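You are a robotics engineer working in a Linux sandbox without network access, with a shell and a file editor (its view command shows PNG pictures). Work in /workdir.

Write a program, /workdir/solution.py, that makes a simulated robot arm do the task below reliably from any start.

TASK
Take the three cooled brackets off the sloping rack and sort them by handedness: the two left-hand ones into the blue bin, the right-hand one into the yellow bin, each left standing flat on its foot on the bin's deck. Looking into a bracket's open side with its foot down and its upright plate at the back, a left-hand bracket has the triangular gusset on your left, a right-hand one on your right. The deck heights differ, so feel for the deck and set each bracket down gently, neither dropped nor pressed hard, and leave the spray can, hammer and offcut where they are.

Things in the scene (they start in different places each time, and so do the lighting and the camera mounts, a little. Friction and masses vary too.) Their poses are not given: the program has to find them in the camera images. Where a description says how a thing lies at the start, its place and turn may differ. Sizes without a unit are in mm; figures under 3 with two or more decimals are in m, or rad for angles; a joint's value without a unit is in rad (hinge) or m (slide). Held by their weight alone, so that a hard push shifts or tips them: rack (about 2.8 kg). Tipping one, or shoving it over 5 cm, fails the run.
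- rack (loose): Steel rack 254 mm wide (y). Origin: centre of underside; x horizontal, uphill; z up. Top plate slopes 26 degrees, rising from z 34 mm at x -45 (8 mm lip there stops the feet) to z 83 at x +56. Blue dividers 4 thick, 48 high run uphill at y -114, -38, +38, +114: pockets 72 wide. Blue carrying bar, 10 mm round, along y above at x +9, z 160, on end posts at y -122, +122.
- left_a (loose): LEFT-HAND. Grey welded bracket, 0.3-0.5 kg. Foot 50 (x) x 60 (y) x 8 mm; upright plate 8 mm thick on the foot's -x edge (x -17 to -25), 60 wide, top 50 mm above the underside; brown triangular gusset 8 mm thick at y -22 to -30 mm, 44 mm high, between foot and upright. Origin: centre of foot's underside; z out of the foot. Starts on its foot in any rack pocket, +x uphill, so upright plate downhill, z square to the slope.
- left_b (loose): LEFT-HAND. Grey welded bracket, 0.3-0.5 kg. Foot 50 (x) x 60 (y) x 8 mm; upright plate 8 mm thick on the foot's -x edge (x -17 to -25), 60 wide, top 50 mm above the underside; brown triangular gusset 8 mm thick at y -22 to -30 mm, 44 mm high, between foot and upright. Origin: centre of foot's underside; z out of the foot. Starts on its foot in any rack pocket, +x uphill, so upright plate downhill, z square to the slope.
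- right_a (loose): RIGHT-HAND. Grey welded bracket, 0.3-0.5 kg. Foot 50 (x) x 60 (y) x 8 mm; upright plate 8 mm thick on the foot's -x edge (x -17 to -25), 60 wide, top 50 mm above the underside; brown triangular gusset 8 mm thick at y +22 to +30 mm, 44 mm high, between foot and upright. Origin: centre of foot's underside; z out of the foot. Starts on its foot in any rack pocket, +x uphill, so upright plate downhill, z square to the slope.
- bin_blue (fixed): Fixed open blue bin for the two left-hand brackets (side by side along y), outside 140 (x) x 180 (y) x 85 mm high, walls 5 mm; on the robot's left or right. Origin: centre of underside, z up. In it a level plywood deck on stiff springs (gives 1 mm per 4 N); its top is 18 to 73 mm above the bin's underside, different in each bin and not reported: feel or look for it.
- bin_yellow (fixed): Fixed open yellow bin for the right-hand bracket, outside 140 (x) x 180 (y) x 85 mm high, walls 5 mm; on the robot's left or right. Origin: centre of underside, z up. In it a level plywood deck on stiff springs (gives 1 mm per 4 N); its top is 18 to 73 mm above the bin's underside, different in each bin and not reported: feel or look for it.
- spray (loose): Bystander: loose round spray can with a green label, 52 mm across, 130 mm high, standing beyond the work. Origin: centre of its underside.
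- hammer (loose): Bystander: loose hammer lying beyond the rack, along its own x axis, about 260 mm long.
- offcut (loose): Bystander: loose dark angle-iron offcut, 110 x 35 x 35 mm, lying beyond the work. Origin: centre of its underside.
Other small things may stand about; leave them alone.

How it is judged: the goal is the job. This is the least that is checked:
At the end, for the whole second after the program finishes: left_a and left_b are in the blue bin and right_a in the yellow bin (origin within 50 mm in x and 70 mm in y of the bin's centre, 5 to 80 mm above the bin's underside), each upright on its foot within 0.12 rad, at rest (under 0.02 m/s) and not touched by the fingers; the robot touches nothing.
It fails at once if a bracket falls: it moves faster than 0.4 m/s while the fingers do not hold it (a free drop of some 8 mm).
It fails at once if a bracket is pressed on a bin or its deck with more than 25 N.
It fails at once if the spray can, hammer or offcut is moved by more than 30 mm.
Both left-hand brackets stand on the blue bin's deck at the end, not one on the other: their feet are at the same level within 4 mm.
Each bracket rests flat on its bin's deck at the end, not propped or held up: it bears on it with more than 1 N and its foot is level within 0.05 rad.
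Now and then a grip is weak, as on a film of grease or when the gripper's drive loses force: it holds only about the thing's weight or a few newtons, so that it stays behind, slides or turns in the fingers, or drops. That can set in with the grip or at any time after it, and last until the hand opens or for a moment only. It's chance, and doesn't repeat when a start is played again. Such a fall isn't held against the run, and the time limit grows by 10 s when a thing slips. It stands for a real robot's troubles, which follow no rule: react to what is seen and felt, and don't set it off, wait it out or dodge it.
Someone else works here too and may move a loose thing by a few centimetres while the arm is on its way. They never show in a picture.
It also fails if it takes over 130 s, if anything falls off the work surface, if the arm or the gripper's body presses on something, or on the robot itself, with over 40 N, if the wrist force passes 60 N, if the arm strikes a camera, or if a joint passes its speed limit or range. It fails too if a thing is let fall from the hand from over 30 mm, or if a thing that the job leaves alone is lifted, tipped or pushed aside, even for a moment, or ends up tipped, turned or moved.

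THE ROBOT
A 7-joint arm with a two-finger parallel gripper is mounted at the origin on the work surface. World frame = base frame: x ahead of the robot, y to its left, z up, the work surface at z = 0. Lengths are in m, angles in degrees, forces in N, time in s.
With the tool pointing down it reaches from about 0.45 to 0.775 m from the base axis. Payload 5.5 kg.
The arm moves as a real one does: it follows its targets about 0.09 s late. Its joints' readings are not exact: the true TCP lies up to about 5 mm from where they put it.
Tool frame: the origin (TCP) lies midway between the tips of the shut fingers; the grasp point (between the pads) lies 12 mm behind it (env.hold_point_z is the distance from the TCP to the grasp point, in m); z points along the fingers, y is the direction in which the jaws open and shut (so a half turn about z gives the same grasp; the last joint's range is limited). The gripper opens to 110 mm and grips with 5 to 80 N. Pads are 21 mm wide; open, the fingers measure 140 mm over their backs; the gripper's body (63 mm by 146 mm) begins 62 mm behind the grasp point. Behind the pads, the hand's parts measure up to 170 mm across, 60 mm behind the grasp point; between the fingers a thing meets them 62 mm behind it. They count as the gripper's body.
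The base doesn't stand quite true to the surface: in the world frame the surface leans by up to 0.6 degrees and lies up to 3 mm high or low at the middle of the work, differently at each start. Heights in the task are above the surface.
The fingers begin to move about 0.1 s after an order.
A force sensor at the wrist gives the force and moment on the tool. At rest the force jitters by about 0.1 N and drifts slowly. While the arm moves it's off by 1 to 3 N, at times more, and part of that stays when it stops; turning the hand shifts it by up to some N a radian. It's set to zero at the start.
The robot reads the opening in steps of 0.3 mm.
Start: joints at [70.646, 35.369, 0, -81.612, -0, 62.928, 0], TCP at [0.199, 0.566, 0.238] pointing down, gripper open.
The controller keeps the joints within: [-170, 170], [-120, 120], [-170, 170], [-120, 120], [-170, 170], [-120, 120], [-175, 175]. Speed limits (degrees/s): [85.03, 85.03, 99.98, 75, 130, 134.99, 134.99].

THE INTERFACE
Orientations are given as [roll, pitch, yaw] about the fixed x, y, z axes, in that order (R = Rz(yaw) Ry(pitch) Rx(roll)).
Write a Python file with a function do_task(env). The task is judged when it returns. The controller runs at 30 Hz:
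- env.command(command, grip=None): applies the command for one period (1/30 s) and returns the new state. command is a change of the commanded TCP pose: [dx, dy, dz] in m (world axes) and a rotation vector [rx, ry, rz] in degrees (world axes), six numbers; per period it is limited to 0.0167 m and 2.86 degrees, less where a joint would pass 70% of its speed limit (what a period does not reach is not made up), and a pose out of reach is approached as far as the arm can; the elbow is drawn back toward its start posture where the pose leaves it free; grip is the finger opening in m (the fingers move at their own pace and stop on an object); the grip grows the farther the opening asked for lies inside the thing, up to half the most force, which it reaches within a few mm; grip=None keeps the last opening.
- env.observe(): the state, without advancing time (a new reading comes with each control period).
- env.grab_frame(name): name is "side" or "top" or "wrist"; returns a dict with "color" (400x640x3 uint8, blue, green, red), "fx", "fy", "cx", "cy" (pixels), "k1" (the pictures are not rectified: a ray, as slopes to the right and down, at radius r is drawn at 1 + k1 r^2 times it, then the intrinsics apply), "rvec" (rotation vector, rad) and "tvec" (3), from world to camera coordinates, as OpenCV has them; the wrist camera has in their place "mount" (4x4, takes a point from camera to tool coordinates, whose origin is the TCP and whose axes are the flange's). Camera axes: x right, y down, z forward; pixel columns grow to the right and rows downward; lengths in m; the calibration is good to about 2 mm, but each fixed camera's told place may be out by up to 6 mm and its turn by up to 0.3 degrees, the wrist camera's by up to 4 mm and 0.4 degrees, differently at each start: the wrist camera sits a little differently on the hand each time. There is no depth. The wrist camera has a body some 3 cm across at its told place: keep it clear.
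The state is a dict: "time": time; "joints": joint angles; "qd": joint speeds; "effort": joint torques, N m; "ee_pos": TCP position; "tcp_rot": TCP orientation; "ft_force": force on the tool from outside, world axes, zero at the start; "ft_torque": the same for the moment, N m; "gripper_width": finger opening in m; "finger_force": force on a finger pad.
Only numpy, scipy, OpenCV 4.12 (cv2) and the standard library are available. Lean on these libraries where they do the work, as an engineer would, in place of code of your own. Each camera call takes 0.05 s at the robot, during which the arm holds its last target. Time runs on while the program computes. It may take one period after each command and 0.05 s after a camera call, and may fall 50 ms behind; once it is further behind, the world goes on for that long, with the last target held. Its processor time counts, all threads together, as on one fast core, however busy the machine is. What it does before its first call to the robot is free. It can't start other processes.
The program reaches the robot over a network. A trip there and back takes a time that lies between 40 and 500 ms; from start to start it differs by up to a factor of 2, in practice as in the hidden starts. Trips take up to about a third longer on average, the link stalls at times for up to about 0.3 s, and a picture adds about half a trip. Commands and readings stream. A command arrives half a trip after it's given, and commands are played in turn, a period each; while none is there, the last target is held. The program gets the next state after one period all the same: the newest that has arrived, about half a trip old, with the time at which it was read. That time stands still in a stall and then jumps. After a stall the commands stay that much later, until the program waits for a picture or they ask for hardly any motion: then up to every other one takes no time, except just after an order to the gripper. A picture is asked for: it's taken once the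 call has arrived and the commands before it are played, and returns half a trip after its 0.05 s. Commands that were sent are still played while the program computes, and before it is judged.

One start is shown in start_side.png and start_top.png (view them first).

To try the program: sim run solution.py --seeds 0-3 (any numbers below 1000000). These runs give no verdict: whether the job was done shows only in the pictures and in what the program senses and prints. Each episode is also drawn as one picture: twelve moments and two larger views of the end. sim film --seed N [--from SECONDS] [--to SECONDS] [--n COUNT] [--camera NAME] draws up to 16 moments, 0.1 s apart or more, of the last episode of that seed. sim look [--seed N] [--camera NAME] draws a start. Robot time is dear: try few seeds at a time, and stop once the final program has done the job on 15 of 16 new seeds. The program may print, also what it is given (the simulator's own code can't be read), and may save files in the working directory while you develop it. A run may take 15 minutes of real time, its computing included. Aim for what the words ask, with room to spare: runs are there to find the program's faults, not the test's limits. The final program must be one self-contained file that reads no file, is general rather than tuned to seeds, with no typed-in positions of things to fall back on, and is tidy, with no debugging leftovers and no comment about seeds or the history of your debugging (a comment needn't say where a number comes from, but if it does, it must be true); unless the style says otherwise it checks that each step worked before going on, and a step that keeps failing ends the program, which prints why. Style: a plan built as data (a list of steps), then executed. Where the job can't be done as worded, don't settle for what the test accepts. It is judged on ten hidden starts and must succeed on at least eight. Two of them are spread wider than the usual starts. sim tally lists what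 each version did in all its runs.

View /workdir/start_side.png

View /workdir/start_top.png

```bash
cd /workdir; ls -la; sim --help; sim run --help; sim look --help; sim film --help; nproc; python3 -V
```

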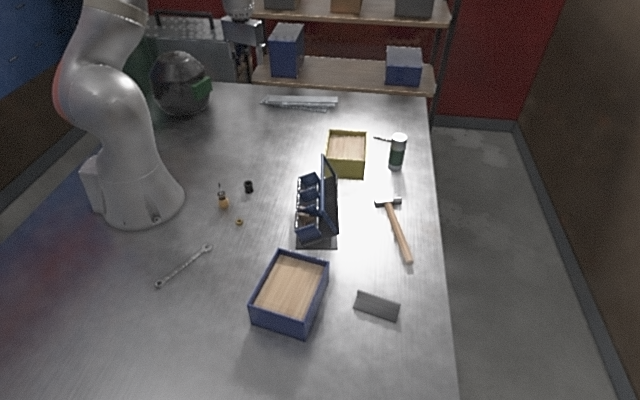

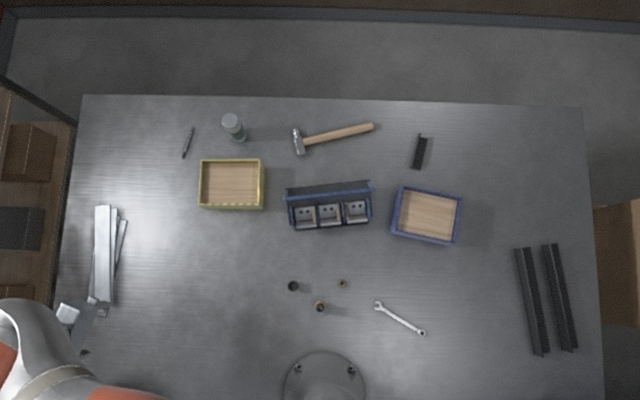

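```text
total 672
drwxr-xr-x  3 agent agent   4096 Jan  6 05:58 .
drwxr-xr-x 23 root  root    4096 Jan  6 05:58 ..
drwxr-xr-x  2 agent agent   4096 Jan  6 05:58 pics
-rw-r--r--  1 agent agent 356329 Jan  1  1970 start_side.png
-rw-r--r--  1 agent agent 317978 Jan  1  1970 start_top.png
usage: sim [-h] {run,look,film,tally} ...

positional arguments:
  {run,look,film,tally}

options:
  -h, --help            show this help message and exit
usage: sim run [-h] [--seeds SEEDS] [--film] program

positional arguments:
  program

options:
  -h, --help     show this help message and exit
  --seeds SEEDS
  --film
usage: sim look [-h] [--seed SEED] [--camera CAMERA]

options:
  -h, --help       show this help message and exit
  --seed SEED
  --camera CAMERA
usage: sim film [-h] [--seed SEED] [--from START] [--to STOP] [--n N]
                [--camera CAMERA]

options:
  -h, --help       show this help message and exit
  --seed SEED
  --from START
  --to STOP
  --n N
  --camera CAMERA
4
Python 3.13.15
```

```bash
cd /workdir; for s in 1 2 3 4; do sim look --seed $s; done; sim look --seed 1 --camera wrist; ls -la pics . ; python3 -c "
import cv2,scipy,numpy;print(cv2.__version__,scipy.__version__,numpy.__version__)
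a=cv2.imread('start_top.png')[150:260,260:400];b=cv2.imread('start_side.png')[145:255,250:390]
cv2.imwrite('/tmp/z.png',cv2.resize(numpy.hstack([a,b]),None,fx=6,fy=6,interpolation=cv2.INTER_CUBIC))"; python3 -c "import matplotlib; print('mpl')"
```

View /tmp/z.png

```text
picture: /workdir/pics/look_1.png
picture: /workdir/pics/look_2.png
picture: /workdir/pics/look_3.png
picture: /workdir/pics/look_4.png
picture: /workdir/pics/look_5.png
.:
total 672
drwxr-xr-x  3 agent agent   4096 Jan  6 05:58 .
drwxr-xr-x 23 root  root    4096 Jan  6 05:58 ..
drwxr-xr-x  2 agent agent   4096 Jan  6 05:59 pics
-rw-r--r--  1 agent agent 356329 Jan  1  1970 start_side.png
-rw-r--r--  1 agent agent 317978 Jan  1  1970 start_top.png

pics:
total 1656
drwxr-xr-x 2 agent agent   4096 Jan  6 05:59 .
drwxr-xr-x 3 agent agent   4096 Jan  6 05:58 ..
-rw-r--r-- 1 agent agent 348639 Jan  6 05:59 look_1.png
-rw-r--r-- 1 agent agent 347747 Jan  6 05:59 look_2.png
-rw-r--r-- 1 agent agent 350507 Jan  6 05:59 look_3.png
-rw-r--r-- 1 agent agent 346362 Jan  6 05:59 look_4.png
-rw-r--r-- 1 agent agent 284219 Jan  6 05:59 look_5.png
4.12.0 1.16.1 2.3.5
Traceback (most recent call last):
  File "<string>", line 1, in <module>
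    import matplotlib; print('mpl')
    ^^^^^^^^^^^^^^^^^
ModuleNotFoundError: No module named 'matplotlib'
```

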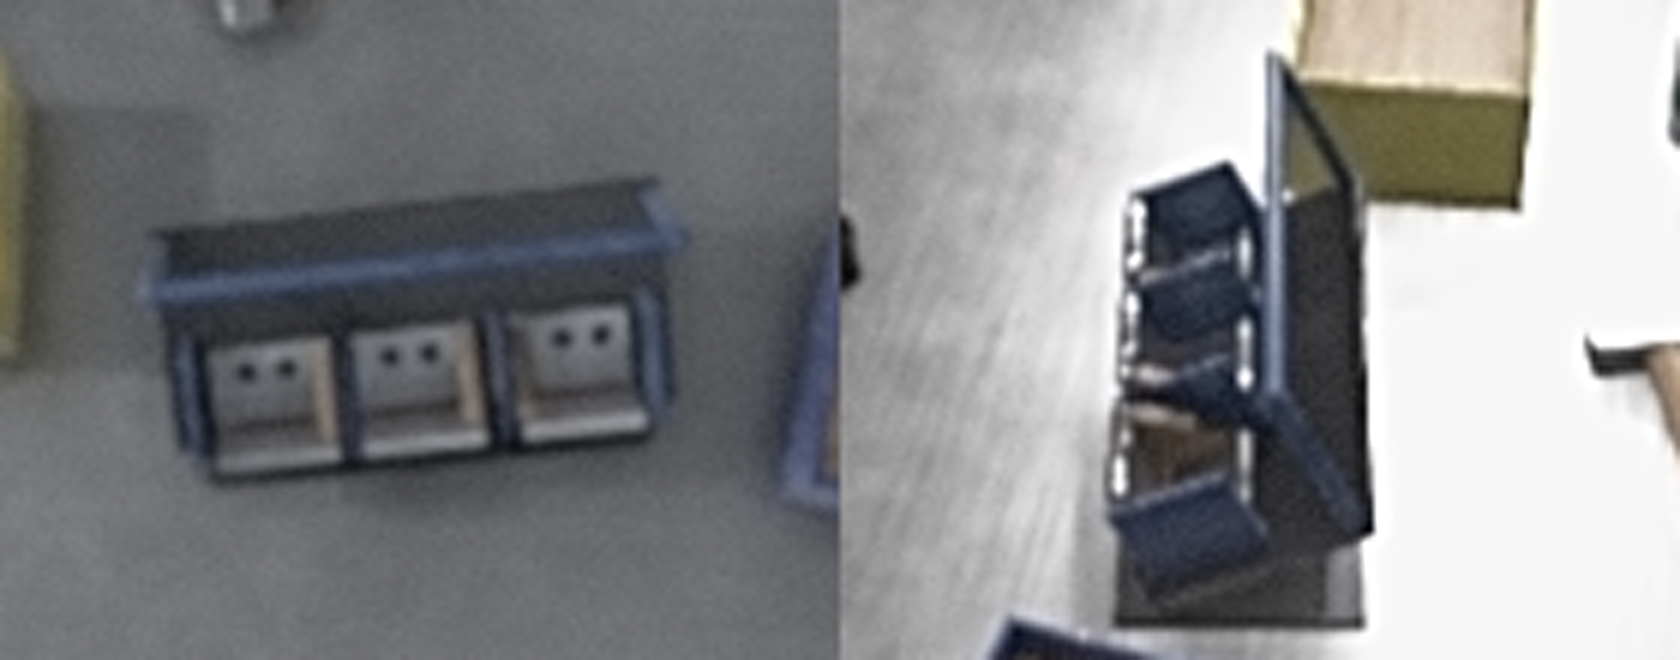

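```bash
cd /workdir; python3 -c "
import cv2,numpy as np
im=[cv2.imread(f'pics/look_{i}.png') for i in range(1,6)]
print([i.shape for i in im])
cv2.imwrite('/tmp/z.png',np.vstack([np.hstack(im[:2]),np.hstack(im[2:4]),np.hstack([im[4],im[4]])]))"
```

View /tmp/z.png

```text
[(400, 640, 3), (400, 640, 3), (400, 640, 3), (400, 640, 3), (400, 640, 3)]
```

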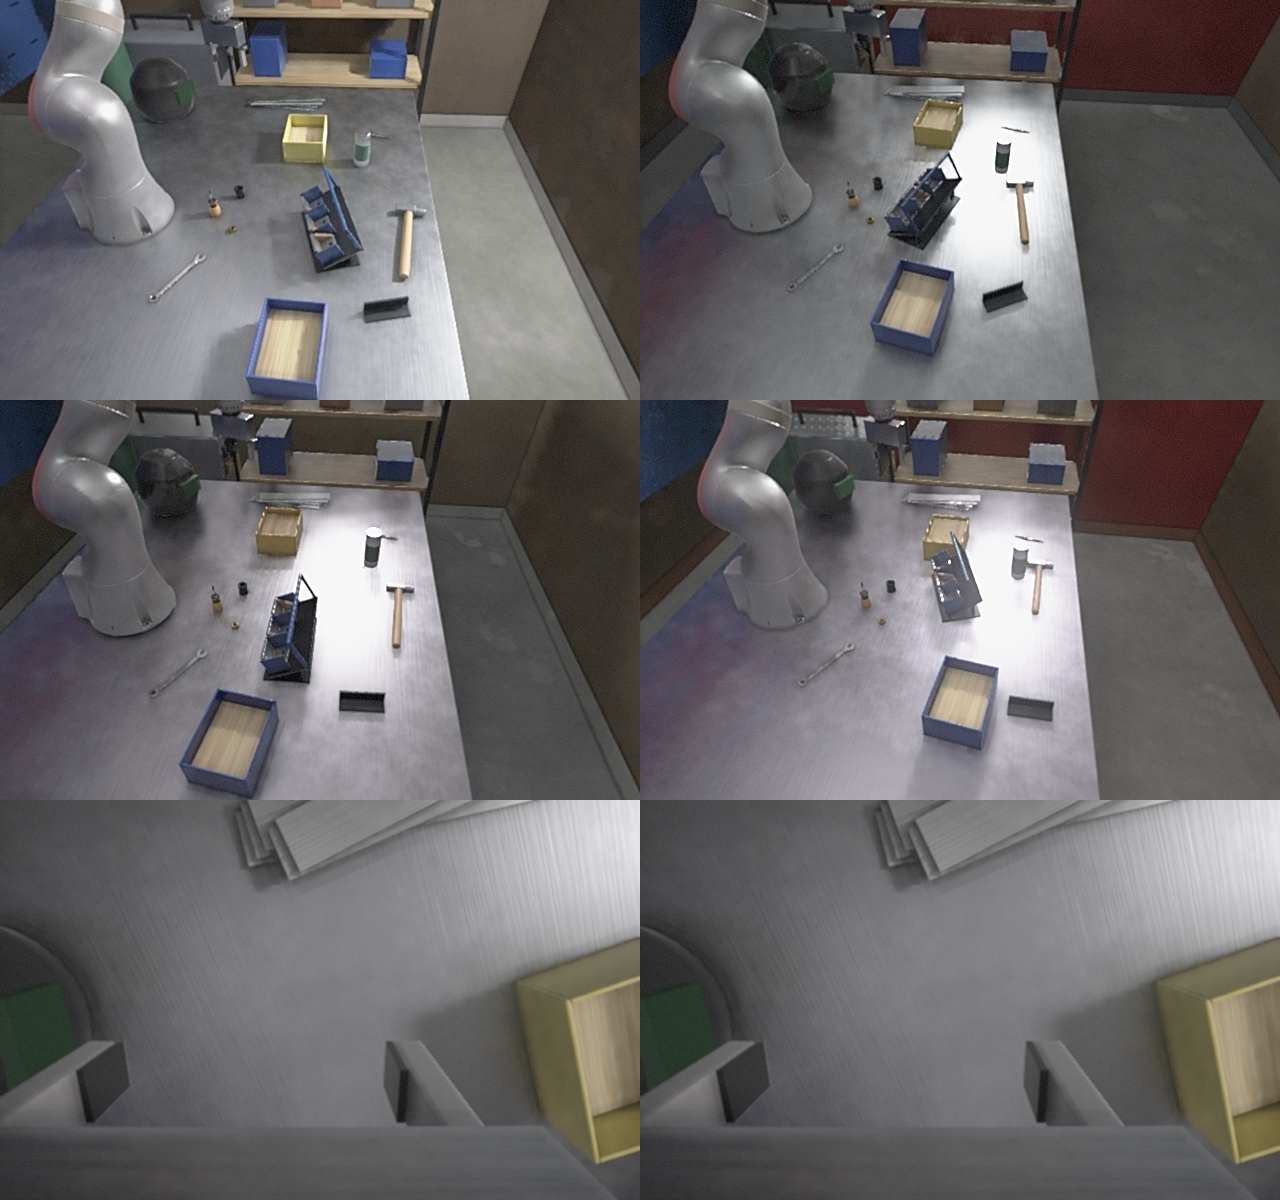

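```bash
mkdir -p /workdir/dev && cd /workdir && cat > dev/probe0.py <<'E'
import numpy as np, pickle, time, os
def do_task(env):
    s=env.observe(); print(s); print([a for a in dir(env) if not a.startswith('_')], env.hold_point_z)
    out={}
    for n in ('top','side','wrist'):
        f=env.grab_frame(n); out[n]=f; print(n,{k:v for k,v in f.items() if k!='color'}, env.observe()['time'])
    for i in range(45):
        s=env.command([0,0,0.002 if i<10 else 0,0,0,0],grip=0.03); print(i,round(s['time'],3),np.round(s['ee_pos'],4),s['gripper_width'],np.round(s['ft_force'],2))
    out['w2']=env.grab_frame('wrist')
    pickle.dump(out,open('/workdir/dev/p0_%d.pkl'%(int(out['top']['color'].sum())%10000),'wb'))
E
sim run dev/probe0.py --seeds 0; ls dev pics
```

```bash
cd /workdir; for s in 1 2 3 4 5 6 7 8 9; do sim look --seed $s --camera top; done; ls pics
```

```text
seed 0: ran (5.3 s)
  peaks (forces smoothed over 0.04 s; joint_speed as a share of its limit): {'wrist_N': 1.3, 'joint_speed': 0.05}
  printed:
    {'time': 0.0, 'joints': array([ 7.06455450e+01,  3.53686174e+01,  2.69945869e-04, -8.16120297e+01,
           -5.85180890e-06,  6.29275469e+01,  2.71246351e-04]), 'qd': array([-0.0644819 , -0.03496283, -0.06706742, -0.00555561,  0.03874859,
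            0.12117144,  0.01304102]), 'effort': array([-1.88617939e-01, -6.04250179e+01, -5.59794701e-01,  2.46227847e+01,
           -6.55362402e-01,  1.79153702e-02,  5.37645788e-02]), 'ee_pos': array([0.1988538 , 0.5661198 , 0.23751144]), 'tcp_rot': array([ 1.79999849e+02,  9.18059649e-02, -1.09354504e+02]), 'ft_force': array([0., 0., 0.]), 'ft_torque': array([-0.00227379, -0.00147077, -0.00342014]), 'finger_force': 0.0, 'gripper_width': 0.11055400000000001}
    ['PlanningError', 'command', 'grab_frame', 'hold_point_z', 'observe'] 0.0125
    top {'fx': 385.902467566788, 'fy': 385.902467566788, 'cx': 324.04799233586175, 'cy': 203.12703233825712, 'k1': -0.04823799823277864, 'rvec': array([ 2.11007373, -2.12630355,  0.20260016]), 'tvec': array([0.01786576, 0.58468568, 1.08956085])} 0.4333
    side {'fx': 390.32907364424676, 'fy': 390.32907364424676, 'cx': 321.55282691304245, 'cy': 201.702794503398, 'k1': 0.008823775639804408, 'rvec': array([ 2.31211975,  0.12181274, -0.04406169]), 'tvec': array([-0.58377271,  0.01206246,  1.20745562])} 1.025
    wrist {'fx': 350.51168446335555, 'fy': 350.51168446335555, 'cx': 316.1667736519177, 'cy': 194.25593187531894, 'k1': -0.015539855121001511, 'mount': array([[-2.67461656e-04,  9.65878033e-01,  2.58997209e-01,
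            -6.52472542e-02],
           [-9.99999502e-01, -9.43543891e-06, -9.97493526e-04,
            -2.45724090e-02],
           [-9.61013332e-04, -2.58997347e-01,  9.65877555e-01,
            -1.37710336e-01],
           [ 0.00000000e+00,  0.00000000e+00,  0.00000000e+00,
             1.00000000e+00]])} 1.6667
    0 1.708 [0.1989 0.5661 0.2375] 0.11055400000000001 [0.03 0.05 0.03]
    1 1.725 [0.1989 0.5661 0.2375] 0.11055400000000001 [-0.03  0.09 -0.06]
    2 1.775 [0.1989 0.5661 0.2375] 0.11055400000000001 [0.   0.14 0.09]
    3 1.808 [0.1989 0.5661 0.2375] 0.11055400000000001 [ 0.04  0.09 -0.02]
    4 1.833 [0.1989 0.5661 0.2375] 0.11055400000000001 [-0.   -0.02 -0.08]
    5 1.875 [0.1989 0.5661 0.2375] 0.11055400000000001 [-0.08  0.05  0.04]
    6 1.908 [0.1989 0.5661 0.2375] 0.11055400000000001 [ 0.01  0.02 -0.04]
    7 1.942 [0.1989 0.5661 0.2375] 0.11055400000000001 [ 0.04  0.07 -0.06]
    8 1.975 [0.1989 0.5661 0.2375] 0.11055400000000001 [ 0.   -0.05 -0.02]
    9 2.0 [0.1989 0.5661 0.2375] 0.11055400000000001 [ 0.   -0.06  0.08]
    10 2.042 [0.1989 0.5661 0.2375] 0.11055400000000001 [-0.02 -0.01 -0.02]
    11 2.075 [0.1989 0.5661 0.2375] 0.11055400000000001 [ 0.08  0.04 -0.07]
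    12 2.108 [0.1988 0.5661 0.2376] 0.11055400000000001 [-0.01  0.14 -1.66]
    13 2.142 [0.1988 0.566  0.2384] 0.11055400000000001 [-0.32  0.34 -1.58]
    14 2.175 [0.1988 0.566  0.2398] 0.10889900000000001 [-0.5   0.14 -0.45]
    15 2.208 [0.1988 0.5661 0.2414] 0.101286 [-0.82  0.02 -0.52]
    16 2.225 [0.1988 0.5661 0.2423] 0.096321 [-0.47 -0.06 -0.36]
    17 2.267 [0.1988 0.5661 0.2446] 0.08142600000000001 [-0.16  0.35  0.09]
    18 2.308 [0.1988 0.5661 0.2471] 0.064876 [-0.18  0.61  0.36]
    19 2.342 [0.1989 0.5661 0.2491] 0.051305 [ 0.22  0.47 -0.21]
    20 2.375 [0.1989 0.5661 0.2511] 0.040713000000000006 [-0.49 -0.18 -0.27]
    21 2.4 [0.1989 0.5661 0.2526] 0.036410000000000005 [-0.03  0.02 -0.6 ]
    22 2.433 [0.1989 0.5661 0.2546] 0.033100000000000004 [ 0.11  0.05 -0.14]
    23 2.458 [0.1989 0.5662 0.2558] 0.031776 [-0.11  0.16  1.37]
    24 2.508 [0.1989 0.5662 0.2572] 0.030783 [-0.26 -0.09  0.4 ]
    25 2.542 [0.1989 0.5662 0.2574] 0.030452000000000003 [-0.28 -0.03  0.17]
    26 2.575 [0.1989 0.5662 0.2575] 0.030121000000000002 [-0.01 -0.   -0.12]
    27 2.608 [0.1989 0.5662 0.2575] 0.030121000000000002 [ 0.07  0.01 -0.28]
    28 2.642 [0.1989 0.5661 0.2575] 0.030121000000000002 [ 0.02  0.08 -0.33]
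    29 2.675 [0.1989 0.5661 0.2575] 0.030121000000000002 [ 0.05  0.08 -0.29]
    30 2.708 [0.1989 0.5661 0.2575] 0.030121000000000002 [ 0.01  0.05 -0.21]
    31 2.742 [0.1989 0.5661 0.2575] 0.030121000000000002 [ 0.03  0.02 -0.3 ]
    32 2.767 [0.1989 0.5661 0.2575] 0.030121000000000002 [ 0.09  0.16 -0.28]
    33 2.8 [0.1989 0.5661 0.2575] 0.030121000000000002 [ 0.11  0.05 -0.25]
    34 2.842 [0.1989 0.5661 0.2575] 0.030121000000000002 [ 0.11  0.03 -0.29]
    35 2.875 [0.1989 0.5661 0.2575] 0.030121000000000002 [ 0.05  0.01 -0.34]
    36 2.9 [0.1989 0.5661 0.2575] 0.030121000000000002 [ 0.12 -0.02 -0.25]
    37 2.925 [0.1989 0.5661 0.2575] 0.030121000000000002 [ 0.13  0.01 -0.29]
    38 2.967 [0.1989 0.5661 0.2575] 0.030121000000000002 [ 0.01  0.07 -0.13]
    39 3.0 [0.1989 0.5661 0.2575] 0.030121000000000002 [ 0.05 -0.08 -0.27]
    40 3.042 [0.1989 0.5661 0.2575] 0.030121000000000002 [-0.01  0.07 -0.26]
    41 3.075 [0.1989 0.5661 0.2575] 0.030121000000000002 [ 0.05  0.01 -0.28]
    42 3.108 [0.1989 0.5661 0.2575] 0.030121000000000002 [ 0.09  0.16 -0.25]
    43 3.142 [0.1989 0.5661 0.2575] 0.030121000000000002 [ 0.09  0.04 -0.23]
    44 3.167 [0.1989 0.5661 0.2575] 0.030121000000000002 [-0.06  0.08 -0.35]
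seed 0 drawn, picture: /workdir/pics/film_1_0.png
1 run
dev:
p0_8196.pkl
probe0.py

pics:
film_1_0.png
look_1.png
look_2.png
look_3.png
look_4.png
look_5.png
```

```text
picture: /workdir/pics/look_6.png
picture: /workdir/pics/look_7.png
picture: /workdir/pics/look_8.png
picture: /workdir/pics/look_9.png
picture: /workdir/pics/look_10.png
picture: /workdir/pics/look_11.png
picture: /workdir/pics/look_12.png
picture: /workdir/pics/look_13.png
picture: /workdir/pics/look_14.png
film_1_0.png
look_1.png
look_10.png
look_11.png
look_12.png
look_13.png
look_14.png
look_2.png
look_3.png
look_4.png
look_5.png
look_6.png
look_7.png
look_8.png
look_9.png
```

```bash
cd /workdir; python3 -c "
import cv2,numpy as np,pickle
im=[cv2.imread(f'pics/look_{i}.png')[60:320,100:560] for i in range(6,15)]
cv2.imwrite('/tmp/z.png',cv2.resize(np.vstack([np.hstack(im[i:i+3]) for i in (0,3,6)]),None,fx=1.4,fy=1.4))
d=pickle.load(open('dev/p0_8196.pkl','rb'));cv2.imwrite('/tmp/y.png',cv2.resize(d['w2']['color'],None,fx=2,fy=2))"
```

View /tmp/z.png

View /tmp/y.png

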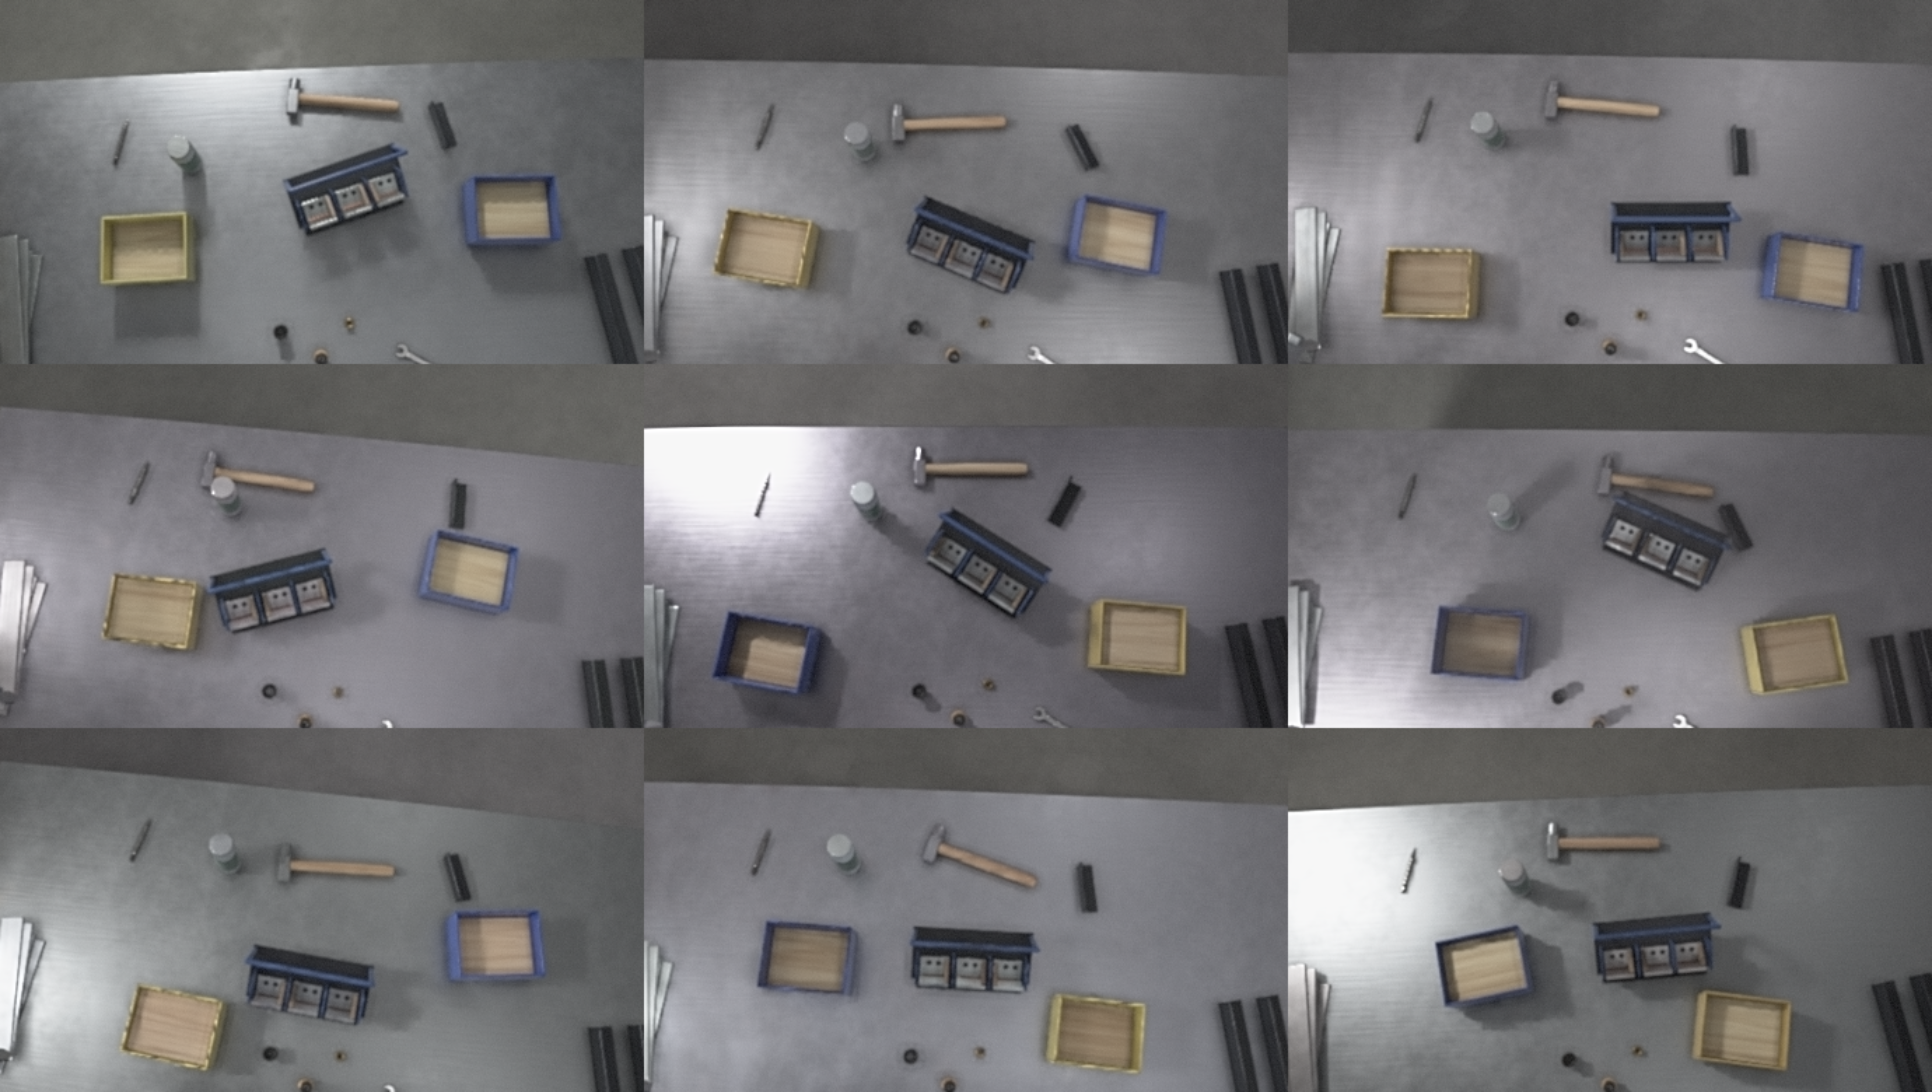

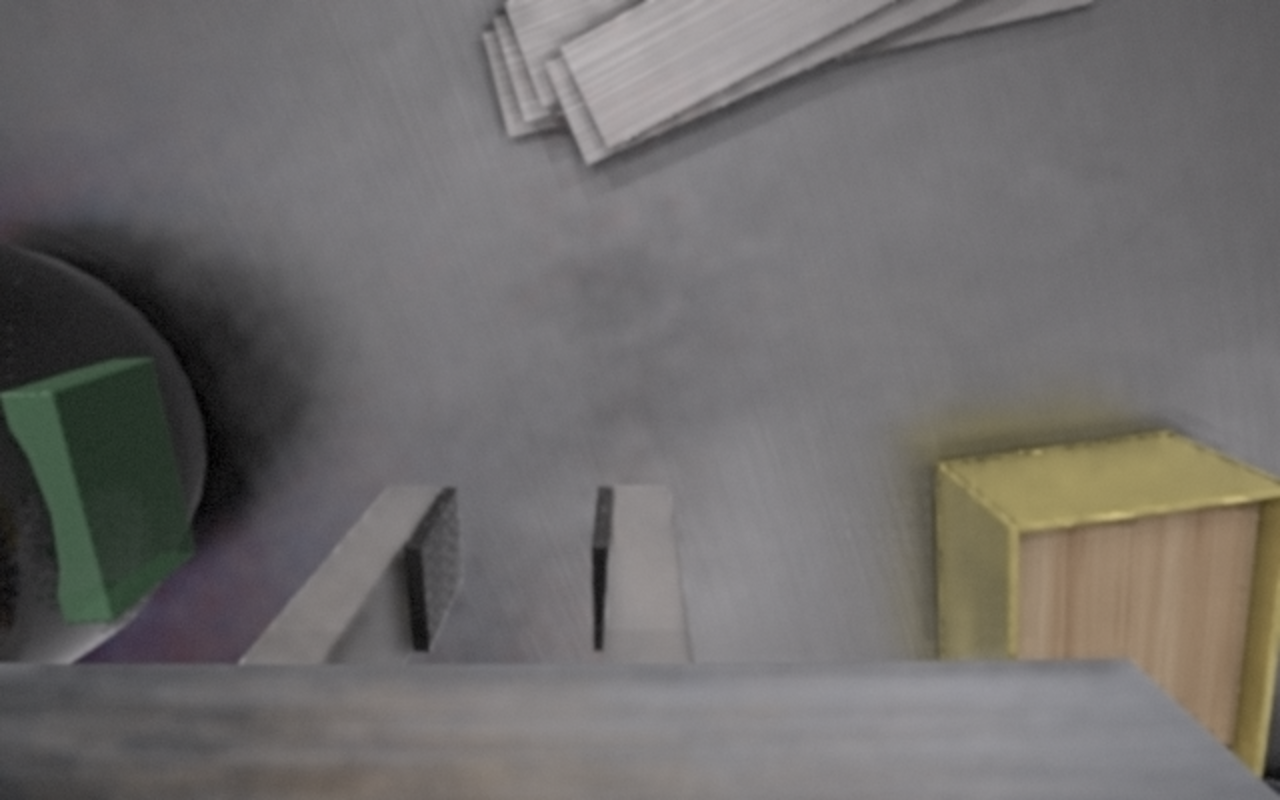

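```bash
cd /workdir && cat > dev/base.py <<'E'
import numpy as np, cv2
from scipy.spatial.transform import Rotation as Rot
MM=1e-3
def pose(p=(0,0,0), r=(0,0,0)):
    T=np.eye(4); T[:3,:3]=Rot.from_euler('xyz',r,degrees=True).as_matrix(); T[:3,3]=p; return T
def apply(T,P): return P@T[:3,:3].T+T[:3,3]
inv=np.linalg.inv
class View:
    def __init__(s,frame,cam=None):
        s.frame=frame; s.image=frame['color']
        if cam is None:
            E=np.eye(4); E[:3,:3]=Rot.from_rotvec(frame['rvec']).as_matrix(); E[:3,3]=frame['tvec']; cam=inv(E)
        s.cam=cam; s.ext=inv(cam)
    def project(s,P):
        f=s.frame; c=apply(s.ext,P); n=c[...,:2]/np.maximum(c[...,2:],1e-3)
        n=n*(1+f['k1']*np.minimum((n*n).sum(-1,keepdims=True),2))
        return n*[f['fx'],f['fy']]+[f['cx'],f['cy']]
def sample(img,uv):
    uv=uv.astype(np.float32)
    return cv2.remap(img,uv[...,0],uv[...,1],cv2.INTER_LINEAR,borderMode=cv2.BORDER_REPLICATE)
def colour_maps(image):
    f=cv2.GaussianBlur(image,(0,0),0.7).astype(np.float32)
    mid=np.median(f[::4,::4].reshape(-1,3),axis=0); f*=mid.mean()/mid
    b,g,r=cv2.split(f); s=(b+g+r)/3+20
    blue=np.clip(((b-r)/s-0.08)/0.25,0,1)
    yellow=np.clip(((g-b)/s-0.1)/0.25,0,1)
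    return blue,yellow
CELL=0.004
GX,GY=np.meshgrid(np.arange(0.2,0.95,CELL),np.arange(-0.7,0.7,CELL),indexing='ij')
def find_flat(view,cmap,layers,yaws):
    orth=[sample(cmap,view.project(np.dstack([GX,GY,np.full_like(GX,z)]))) for z,_ in layers]
    best=(-9,)
    n=42
    for yaw in yaws:
        R=pose(r=(0,0,yaw))[:2,:2]; sc=0
        for o,(_,strokes) in zip(orth,layers):
            k=np.zeros((2*n+1,2*n+1),np.float32)
            for w,pts in strokes:
                ij=np.rint(pts@R.T/CELL).astype(int)+n
                np.add.at(k,(ij[:,0],ij[:,1]),w/len(pts))
            sc=sc+cv2.filter2D(o,-1,k,borderType=cv2.BORDER_CONSTANT)
        i=np.unravel_index(sc.argmax(),sc.shape)
        if sc[i]>best[0]: best=(sc[i],GX[i],GY[i],yaw)
    return best
def line(a,b,n=60): return np.linspace(a,b,n)*MM
def ring(x,y): 
    c=[(x,y),(x,-y),(-x,-y),(-x,y)]; return np.vstack([line(c[i-1],c[i]) for i in range(4)])
BIN=[(0.085,[(1,ring(67,87)),(-.5,ring(78,98))])]
def along(*xs): return np.vstack([line((x,-120),(x,120)) for x in xs])
def across(*ys): return np.vstack([line((-55,y),(-20,y),12) for y in ys])
RACK=[(0.16,[(.6,along(9)),(-.6,along(-5,23))]),(0.09,[(.4,across(-114,-38,38,114)),(-.4,across(-76,0,76))])]
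def survey(v):
    blue,yel=colour_maps(v.image)
    return find_flat(v,blue,RACK,range(-60,61,3)),find_flat(v,blue,BIN,range(-90,90,4)),find_flat(v,yel,BIN,range(-90,90,4))
E
cat > dev/t1.py <<'E'
from base import *
import pickle,time
d=pickle.load(open('p0_8196.pkl','rb')); ims=[d['top']['color']]+[cv2.imread(f'../pics/look_{i}.png') for i in range(6,15)]
out=[]
for im in ims:
    v=View(dict(d['top'],color=im)); t=time.process_time(); r=survey(v); print(np.round(r,3).tolist(),time.process_time()-t)
    b,y=colour_maps(im); o=np.dstack([b,y,y*0])*255
    for (s,x,yy,a),M in zip(r,(RACK,BIN,BIN)):
        for z,st in M:
            P=st[0][1]
            for u in v.project(apply(pose((x,yy,z),(0,0,a)),np.c_[P,0*P[:,0]]))[::4]: o[int(u[1]+.5),int(u[0]+.5)]=(0,0,255)
    out.append(o[60:320,100:560])
print(v.cam)
cv2.imwrite('/tmp/z.png',cv2.resize(np.vstack([np.hstack(out[i:i+3]) for i in (0,3,6)]),None,fx=1.4,fy=1.4))
E
cd dev; python3 t1.py
```

View /tmp/z.png

```text
[[0.61, 0.504, 0.012, -27.0], [0.356, 0.564, -0.4, 6.0], [0.464, 0.424, 0.316, -10.0]] 0.8843240740000002
[[0.393, 0.6, -0.34, 0.0], [0.686, 0.56, -0.404, 2.0], [0.559, 0.48, 0.356, 2.0]] 0.9552011709999997
[[0.512, 0.492, -0.012, -24.0], [0.607, 0.504, -0.316, -10.0], [0.434, 0.48, 0.408, -10.0]] 0.9332376920000001
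[[0.583, 0.52, -0.124, 0.0], [0.478, 0.428, -0.42, -10.0], [0.414, 0.412, 0.36, -2.0]] 1.0317539980000001
[[0.588, 0.536, 0.096, 12.0], [0.577, 0.564, -0.308, -14.0], [0.346, 0.48, 0.344, -6.0]] 1.1501478499999997
[[0.724, 0.592, -0.048, -33.0], [0.656, 0.4, 0.404, -10.0], [0.423, 0.424, -0.352, -6.0]] 1.12536215
[[0.301, 0.64, -0.116, -24.0], [0.327, 0.42, 0.26, -6.0], [0.388, 0.396, -0.372, 6.0]] 0.8919995000000007
[[0.629, 0.472, 0.024, -12.0], [0.625, 0.544, -0.368, 2.0], [0.397, 0.384, 0.296, -14.0]] 0.8829923599999994
[[0.486, 0.52, -0.016, -3.0], [0.335, 0.52, 0.324, -6.0], [0.475, 0.364, -0.26, -10.0]] 0.9117870329999995
[[0.557, 0.548, -0.092, 6.0], [0.38, 0.504, 0.256, 10.0], [0.343, 0.368, -0.264, -6.0]] 0.9294273200000003
[[-0.00728831 -0.98124648  0.19261938  0.36398044]
 [-0.99996605  0.00789221  0.00236812  0.01067048]
 [-0.0038439  -0.19259558 -0.98127069  1.18183068]
 [ 0.          0.          0.          1.        ]]
[ WARN:0@10.464] global loadsave.cpp:1063 imwrite_ Unsupported depth image for selected encoder is fallbacked to CV_8U.
```

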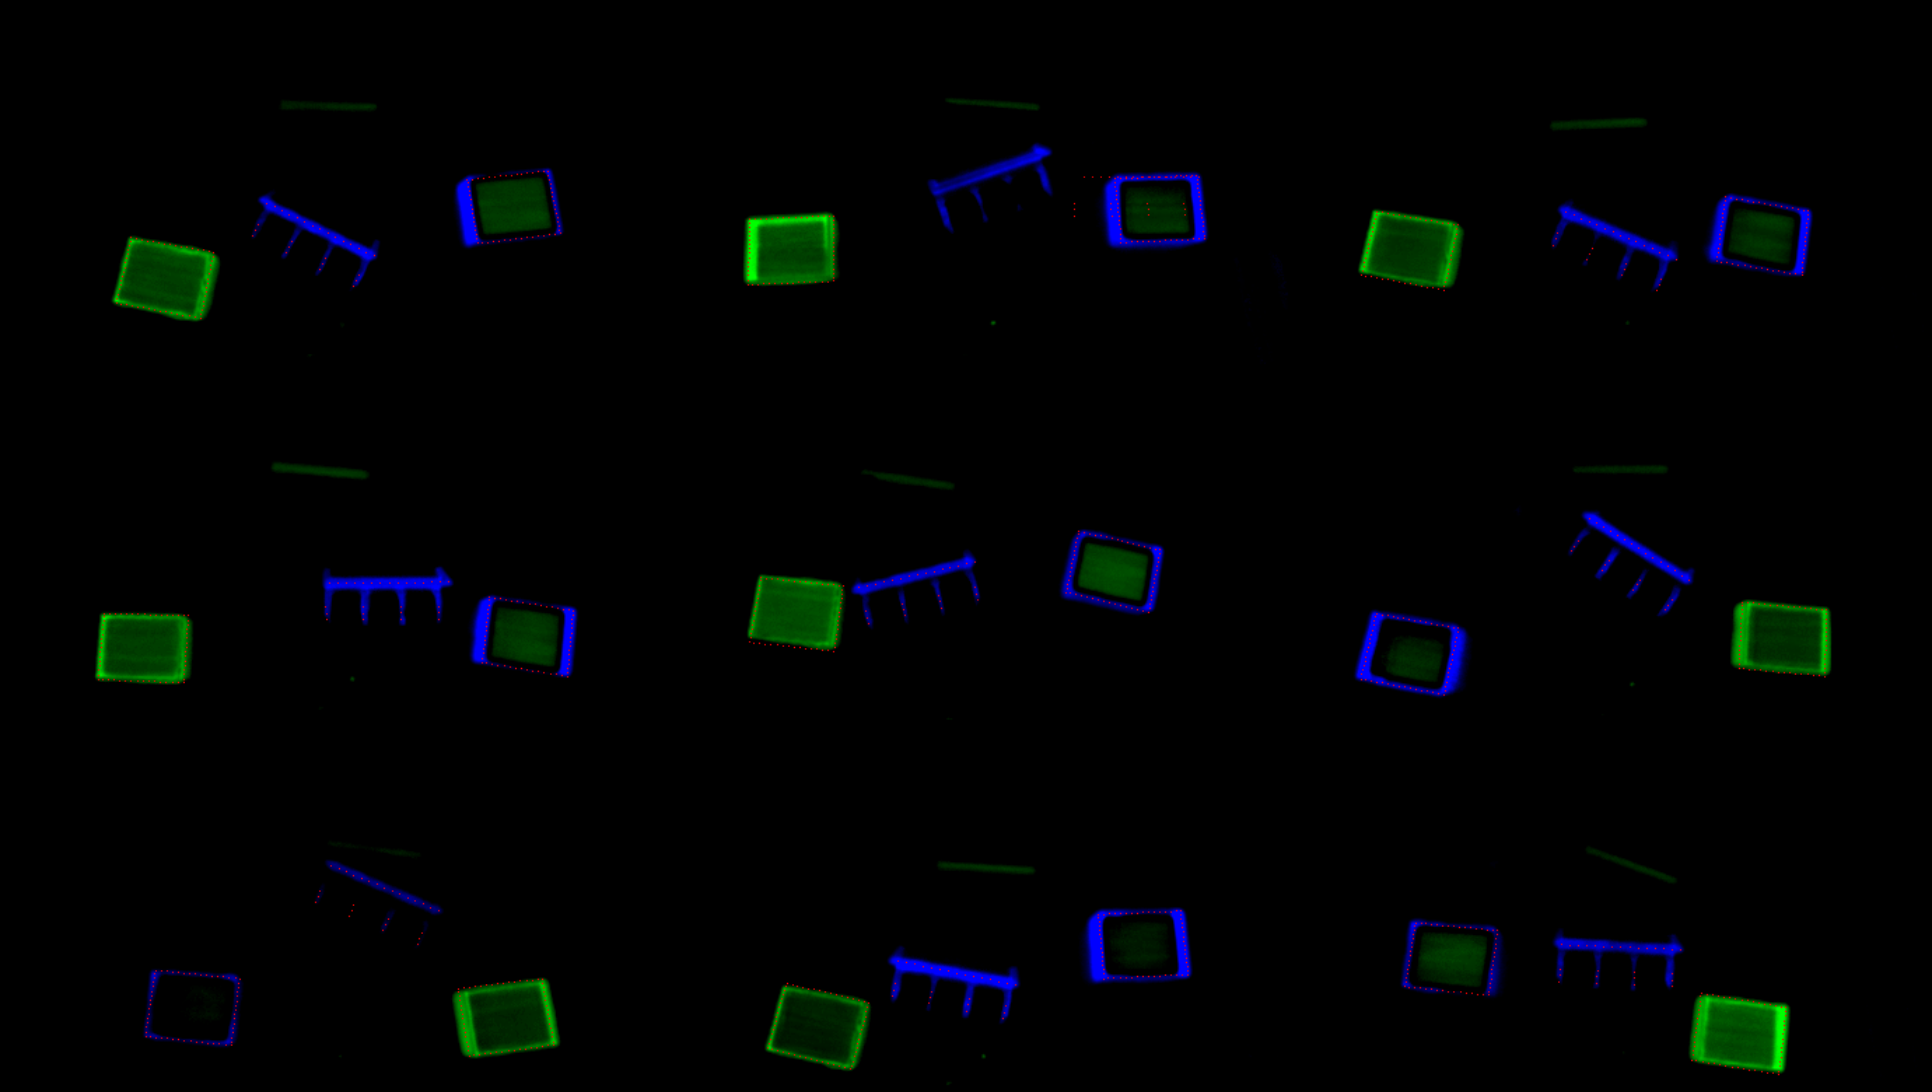

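```bash
cd /workdir && cat >> dev/base.py <<'E'

L_UP,L_FORE,L_TOOL,SH=0.42,0.40,0.2835,np.array([0,0,0.36])
VMAX=np.array([85,85,100,75,130,135,135.])
def fk(q):
    q=np.radians(q); ry=lambda a:Rot.from_euler('y',a); rz=lambda a:Rot.from_euler('z',a)
    a=rz(q[0])*ry(q[1]); b=a*rz(q[2])*ry(-q[3]); c=b*rz(q[4])*ry(q[5])*rz(q[6])
    T=np.eye(4); T[:3,:3]=c.as_matrix(); T[:3,3]=SH+a.apply([0,0,L_UP])+b.apply([0,0,L_FORE])+c.apply([0,0,L_TOOL]); return T
def ik(T):
    w=T[:3,3]-L_TOOL*T[:3,2]-SH; d=np.linalg.norm(w)
    e=np.arccos(np.clip((d*d-L_UP**2-L_FORE**2)/(2*L_UP*L_FORE),-1,1))
    q1=np.arctan2(w[1],w[0]); q2=np.arctan2(np.hypot(*w[:2]),w[2])-np.arctan2(L_FORE*np.sin(e),L_UP+L_FORE*np.cos(e))
    wr=(Rot.from_euler('ZY',[q1,q2+e]).inv()*Rot.from_matrix(T[:3,:3])).as_euler('ZYZ')
    return np.degrees([q1,q2,0,-e,*wr])
def tcp(s): return pose(s['ee_pos'],s['tcp_rot'])
def survey(v):
    blue,yel=colour_maps(v.image)
    b=find_flat(v,blue,BIN,range(-40,41,4)); y=find_flat(v,yel,BIN,range(-40,41,4))
    P=np.array([[sx*.08,sy*.1,z] for sx in(-1,1) for sy in(-1,1) for z in(0,.085)])
    cv2.fillConvexPoly(blue,cv2.convexHull(v.project(apply(pose((b[1],b[2],0),(0,0,b[3])),P)).astype(np.int32)),0)
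    return find_flat(v,blue,RACK,range(-60,61,3)),b,y
E
cat dev/base.py > dev/probe1.py; cat >> dev/probe1.py <<'E'
import pickle
def do_task(env):
    f=env.grab_frame('top'); t=env.observe()['time']
    pickle.dump(f,open('/workdir/dev/top_%d.pkl'%(int(f['color'].sum())%100000),'wb'))
    print(t,np.round(survey(View(f)),3).tolist())
E
sim run dev/probe1.py --seeds 1-14 | grep '\[\['
```

```text
    0.3333 [[0.409, 0.604, -0.044, 18.0], [0.672, 0.536, -0.396, 0.0], [0.552, 0.484, 0.38, 0.0]]
    0.3083 [[0.515, 0.492, -0.012, -21.0], [0.538, 0.512, -0.324, -8.0], [0.453, 0.472, 0.416, -8.0]]
    0.3167 [[0.587, 0.504, -0.104, 3.0], [0.472, 0.42, -0.404, -8.0], [0.417, 0.376, 0.388, 4.0]]
    0.325 [[0.589, 0.528, 0.116, 21.0], [0.509, 0.6, -0.296, -8.0], [0.371, 0.452, 0.364, -4.0]]
    0.275 [[0.706, 0.58, -0.044, -33.0], [0.67, 0.392, 0.412, -12.0], [0.425, 0.412, -0.352, -4.0]]
    0.3083 [[0.313, 0.648, -0.12, -24.0], [0.335, 0.42, 0.26, -4.0], [0.397, 0.404, -0.384, 8.0]]
    0.2667 [[0.612, 0.464, 0.036, -3.0], [0.583, 0.588, -0.348, 8.0], [0.401, 0.344, 0.296, -4.0]]
    0.2583 [[0.501, 0.52, -0.024, -3.0], [0.339, 0.508, 0.316, -4.0], [0.512, 0.368, -0.284, -8.0]]
    0.3917 [[0.608, 0.552, -0.084, 3.0], [0.344, 0.52, 0.272, 8.0], [0.367, 0.36, -0.252, -8.0]]
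    0.3417 [[0.527, 0.616, -0.052, -6.0], [0.564, 0.372, -0.352, 8.0], [0.418, 0.588, 0.368, -4.0]]
    0.275 [[0.606, 0.496, 0.044, -27.0], [0.697, 0.38, 0.28, -8.0], [0.44, 0.396, -0.22, 4.0]]
    0.2917 [[0.459, 0.576, 0.044, -3.0], [0.435, 0.576, -0.236, -8.0], [0.522, 0.556, 0.404, 4.0]]
    0.4333 [[0.361, 0.656, 0.088, 3.0], [0.529, 0.488, -0.34, -12.0], [0.133, 0.536, 0.44, 8.0]]
    0.275 [[0.626, 0.624, 0.044, 36.0], [0.716, 0.436, 0.308, 4.0], [0.423, 0.544, -0.316, -8.0]]
```

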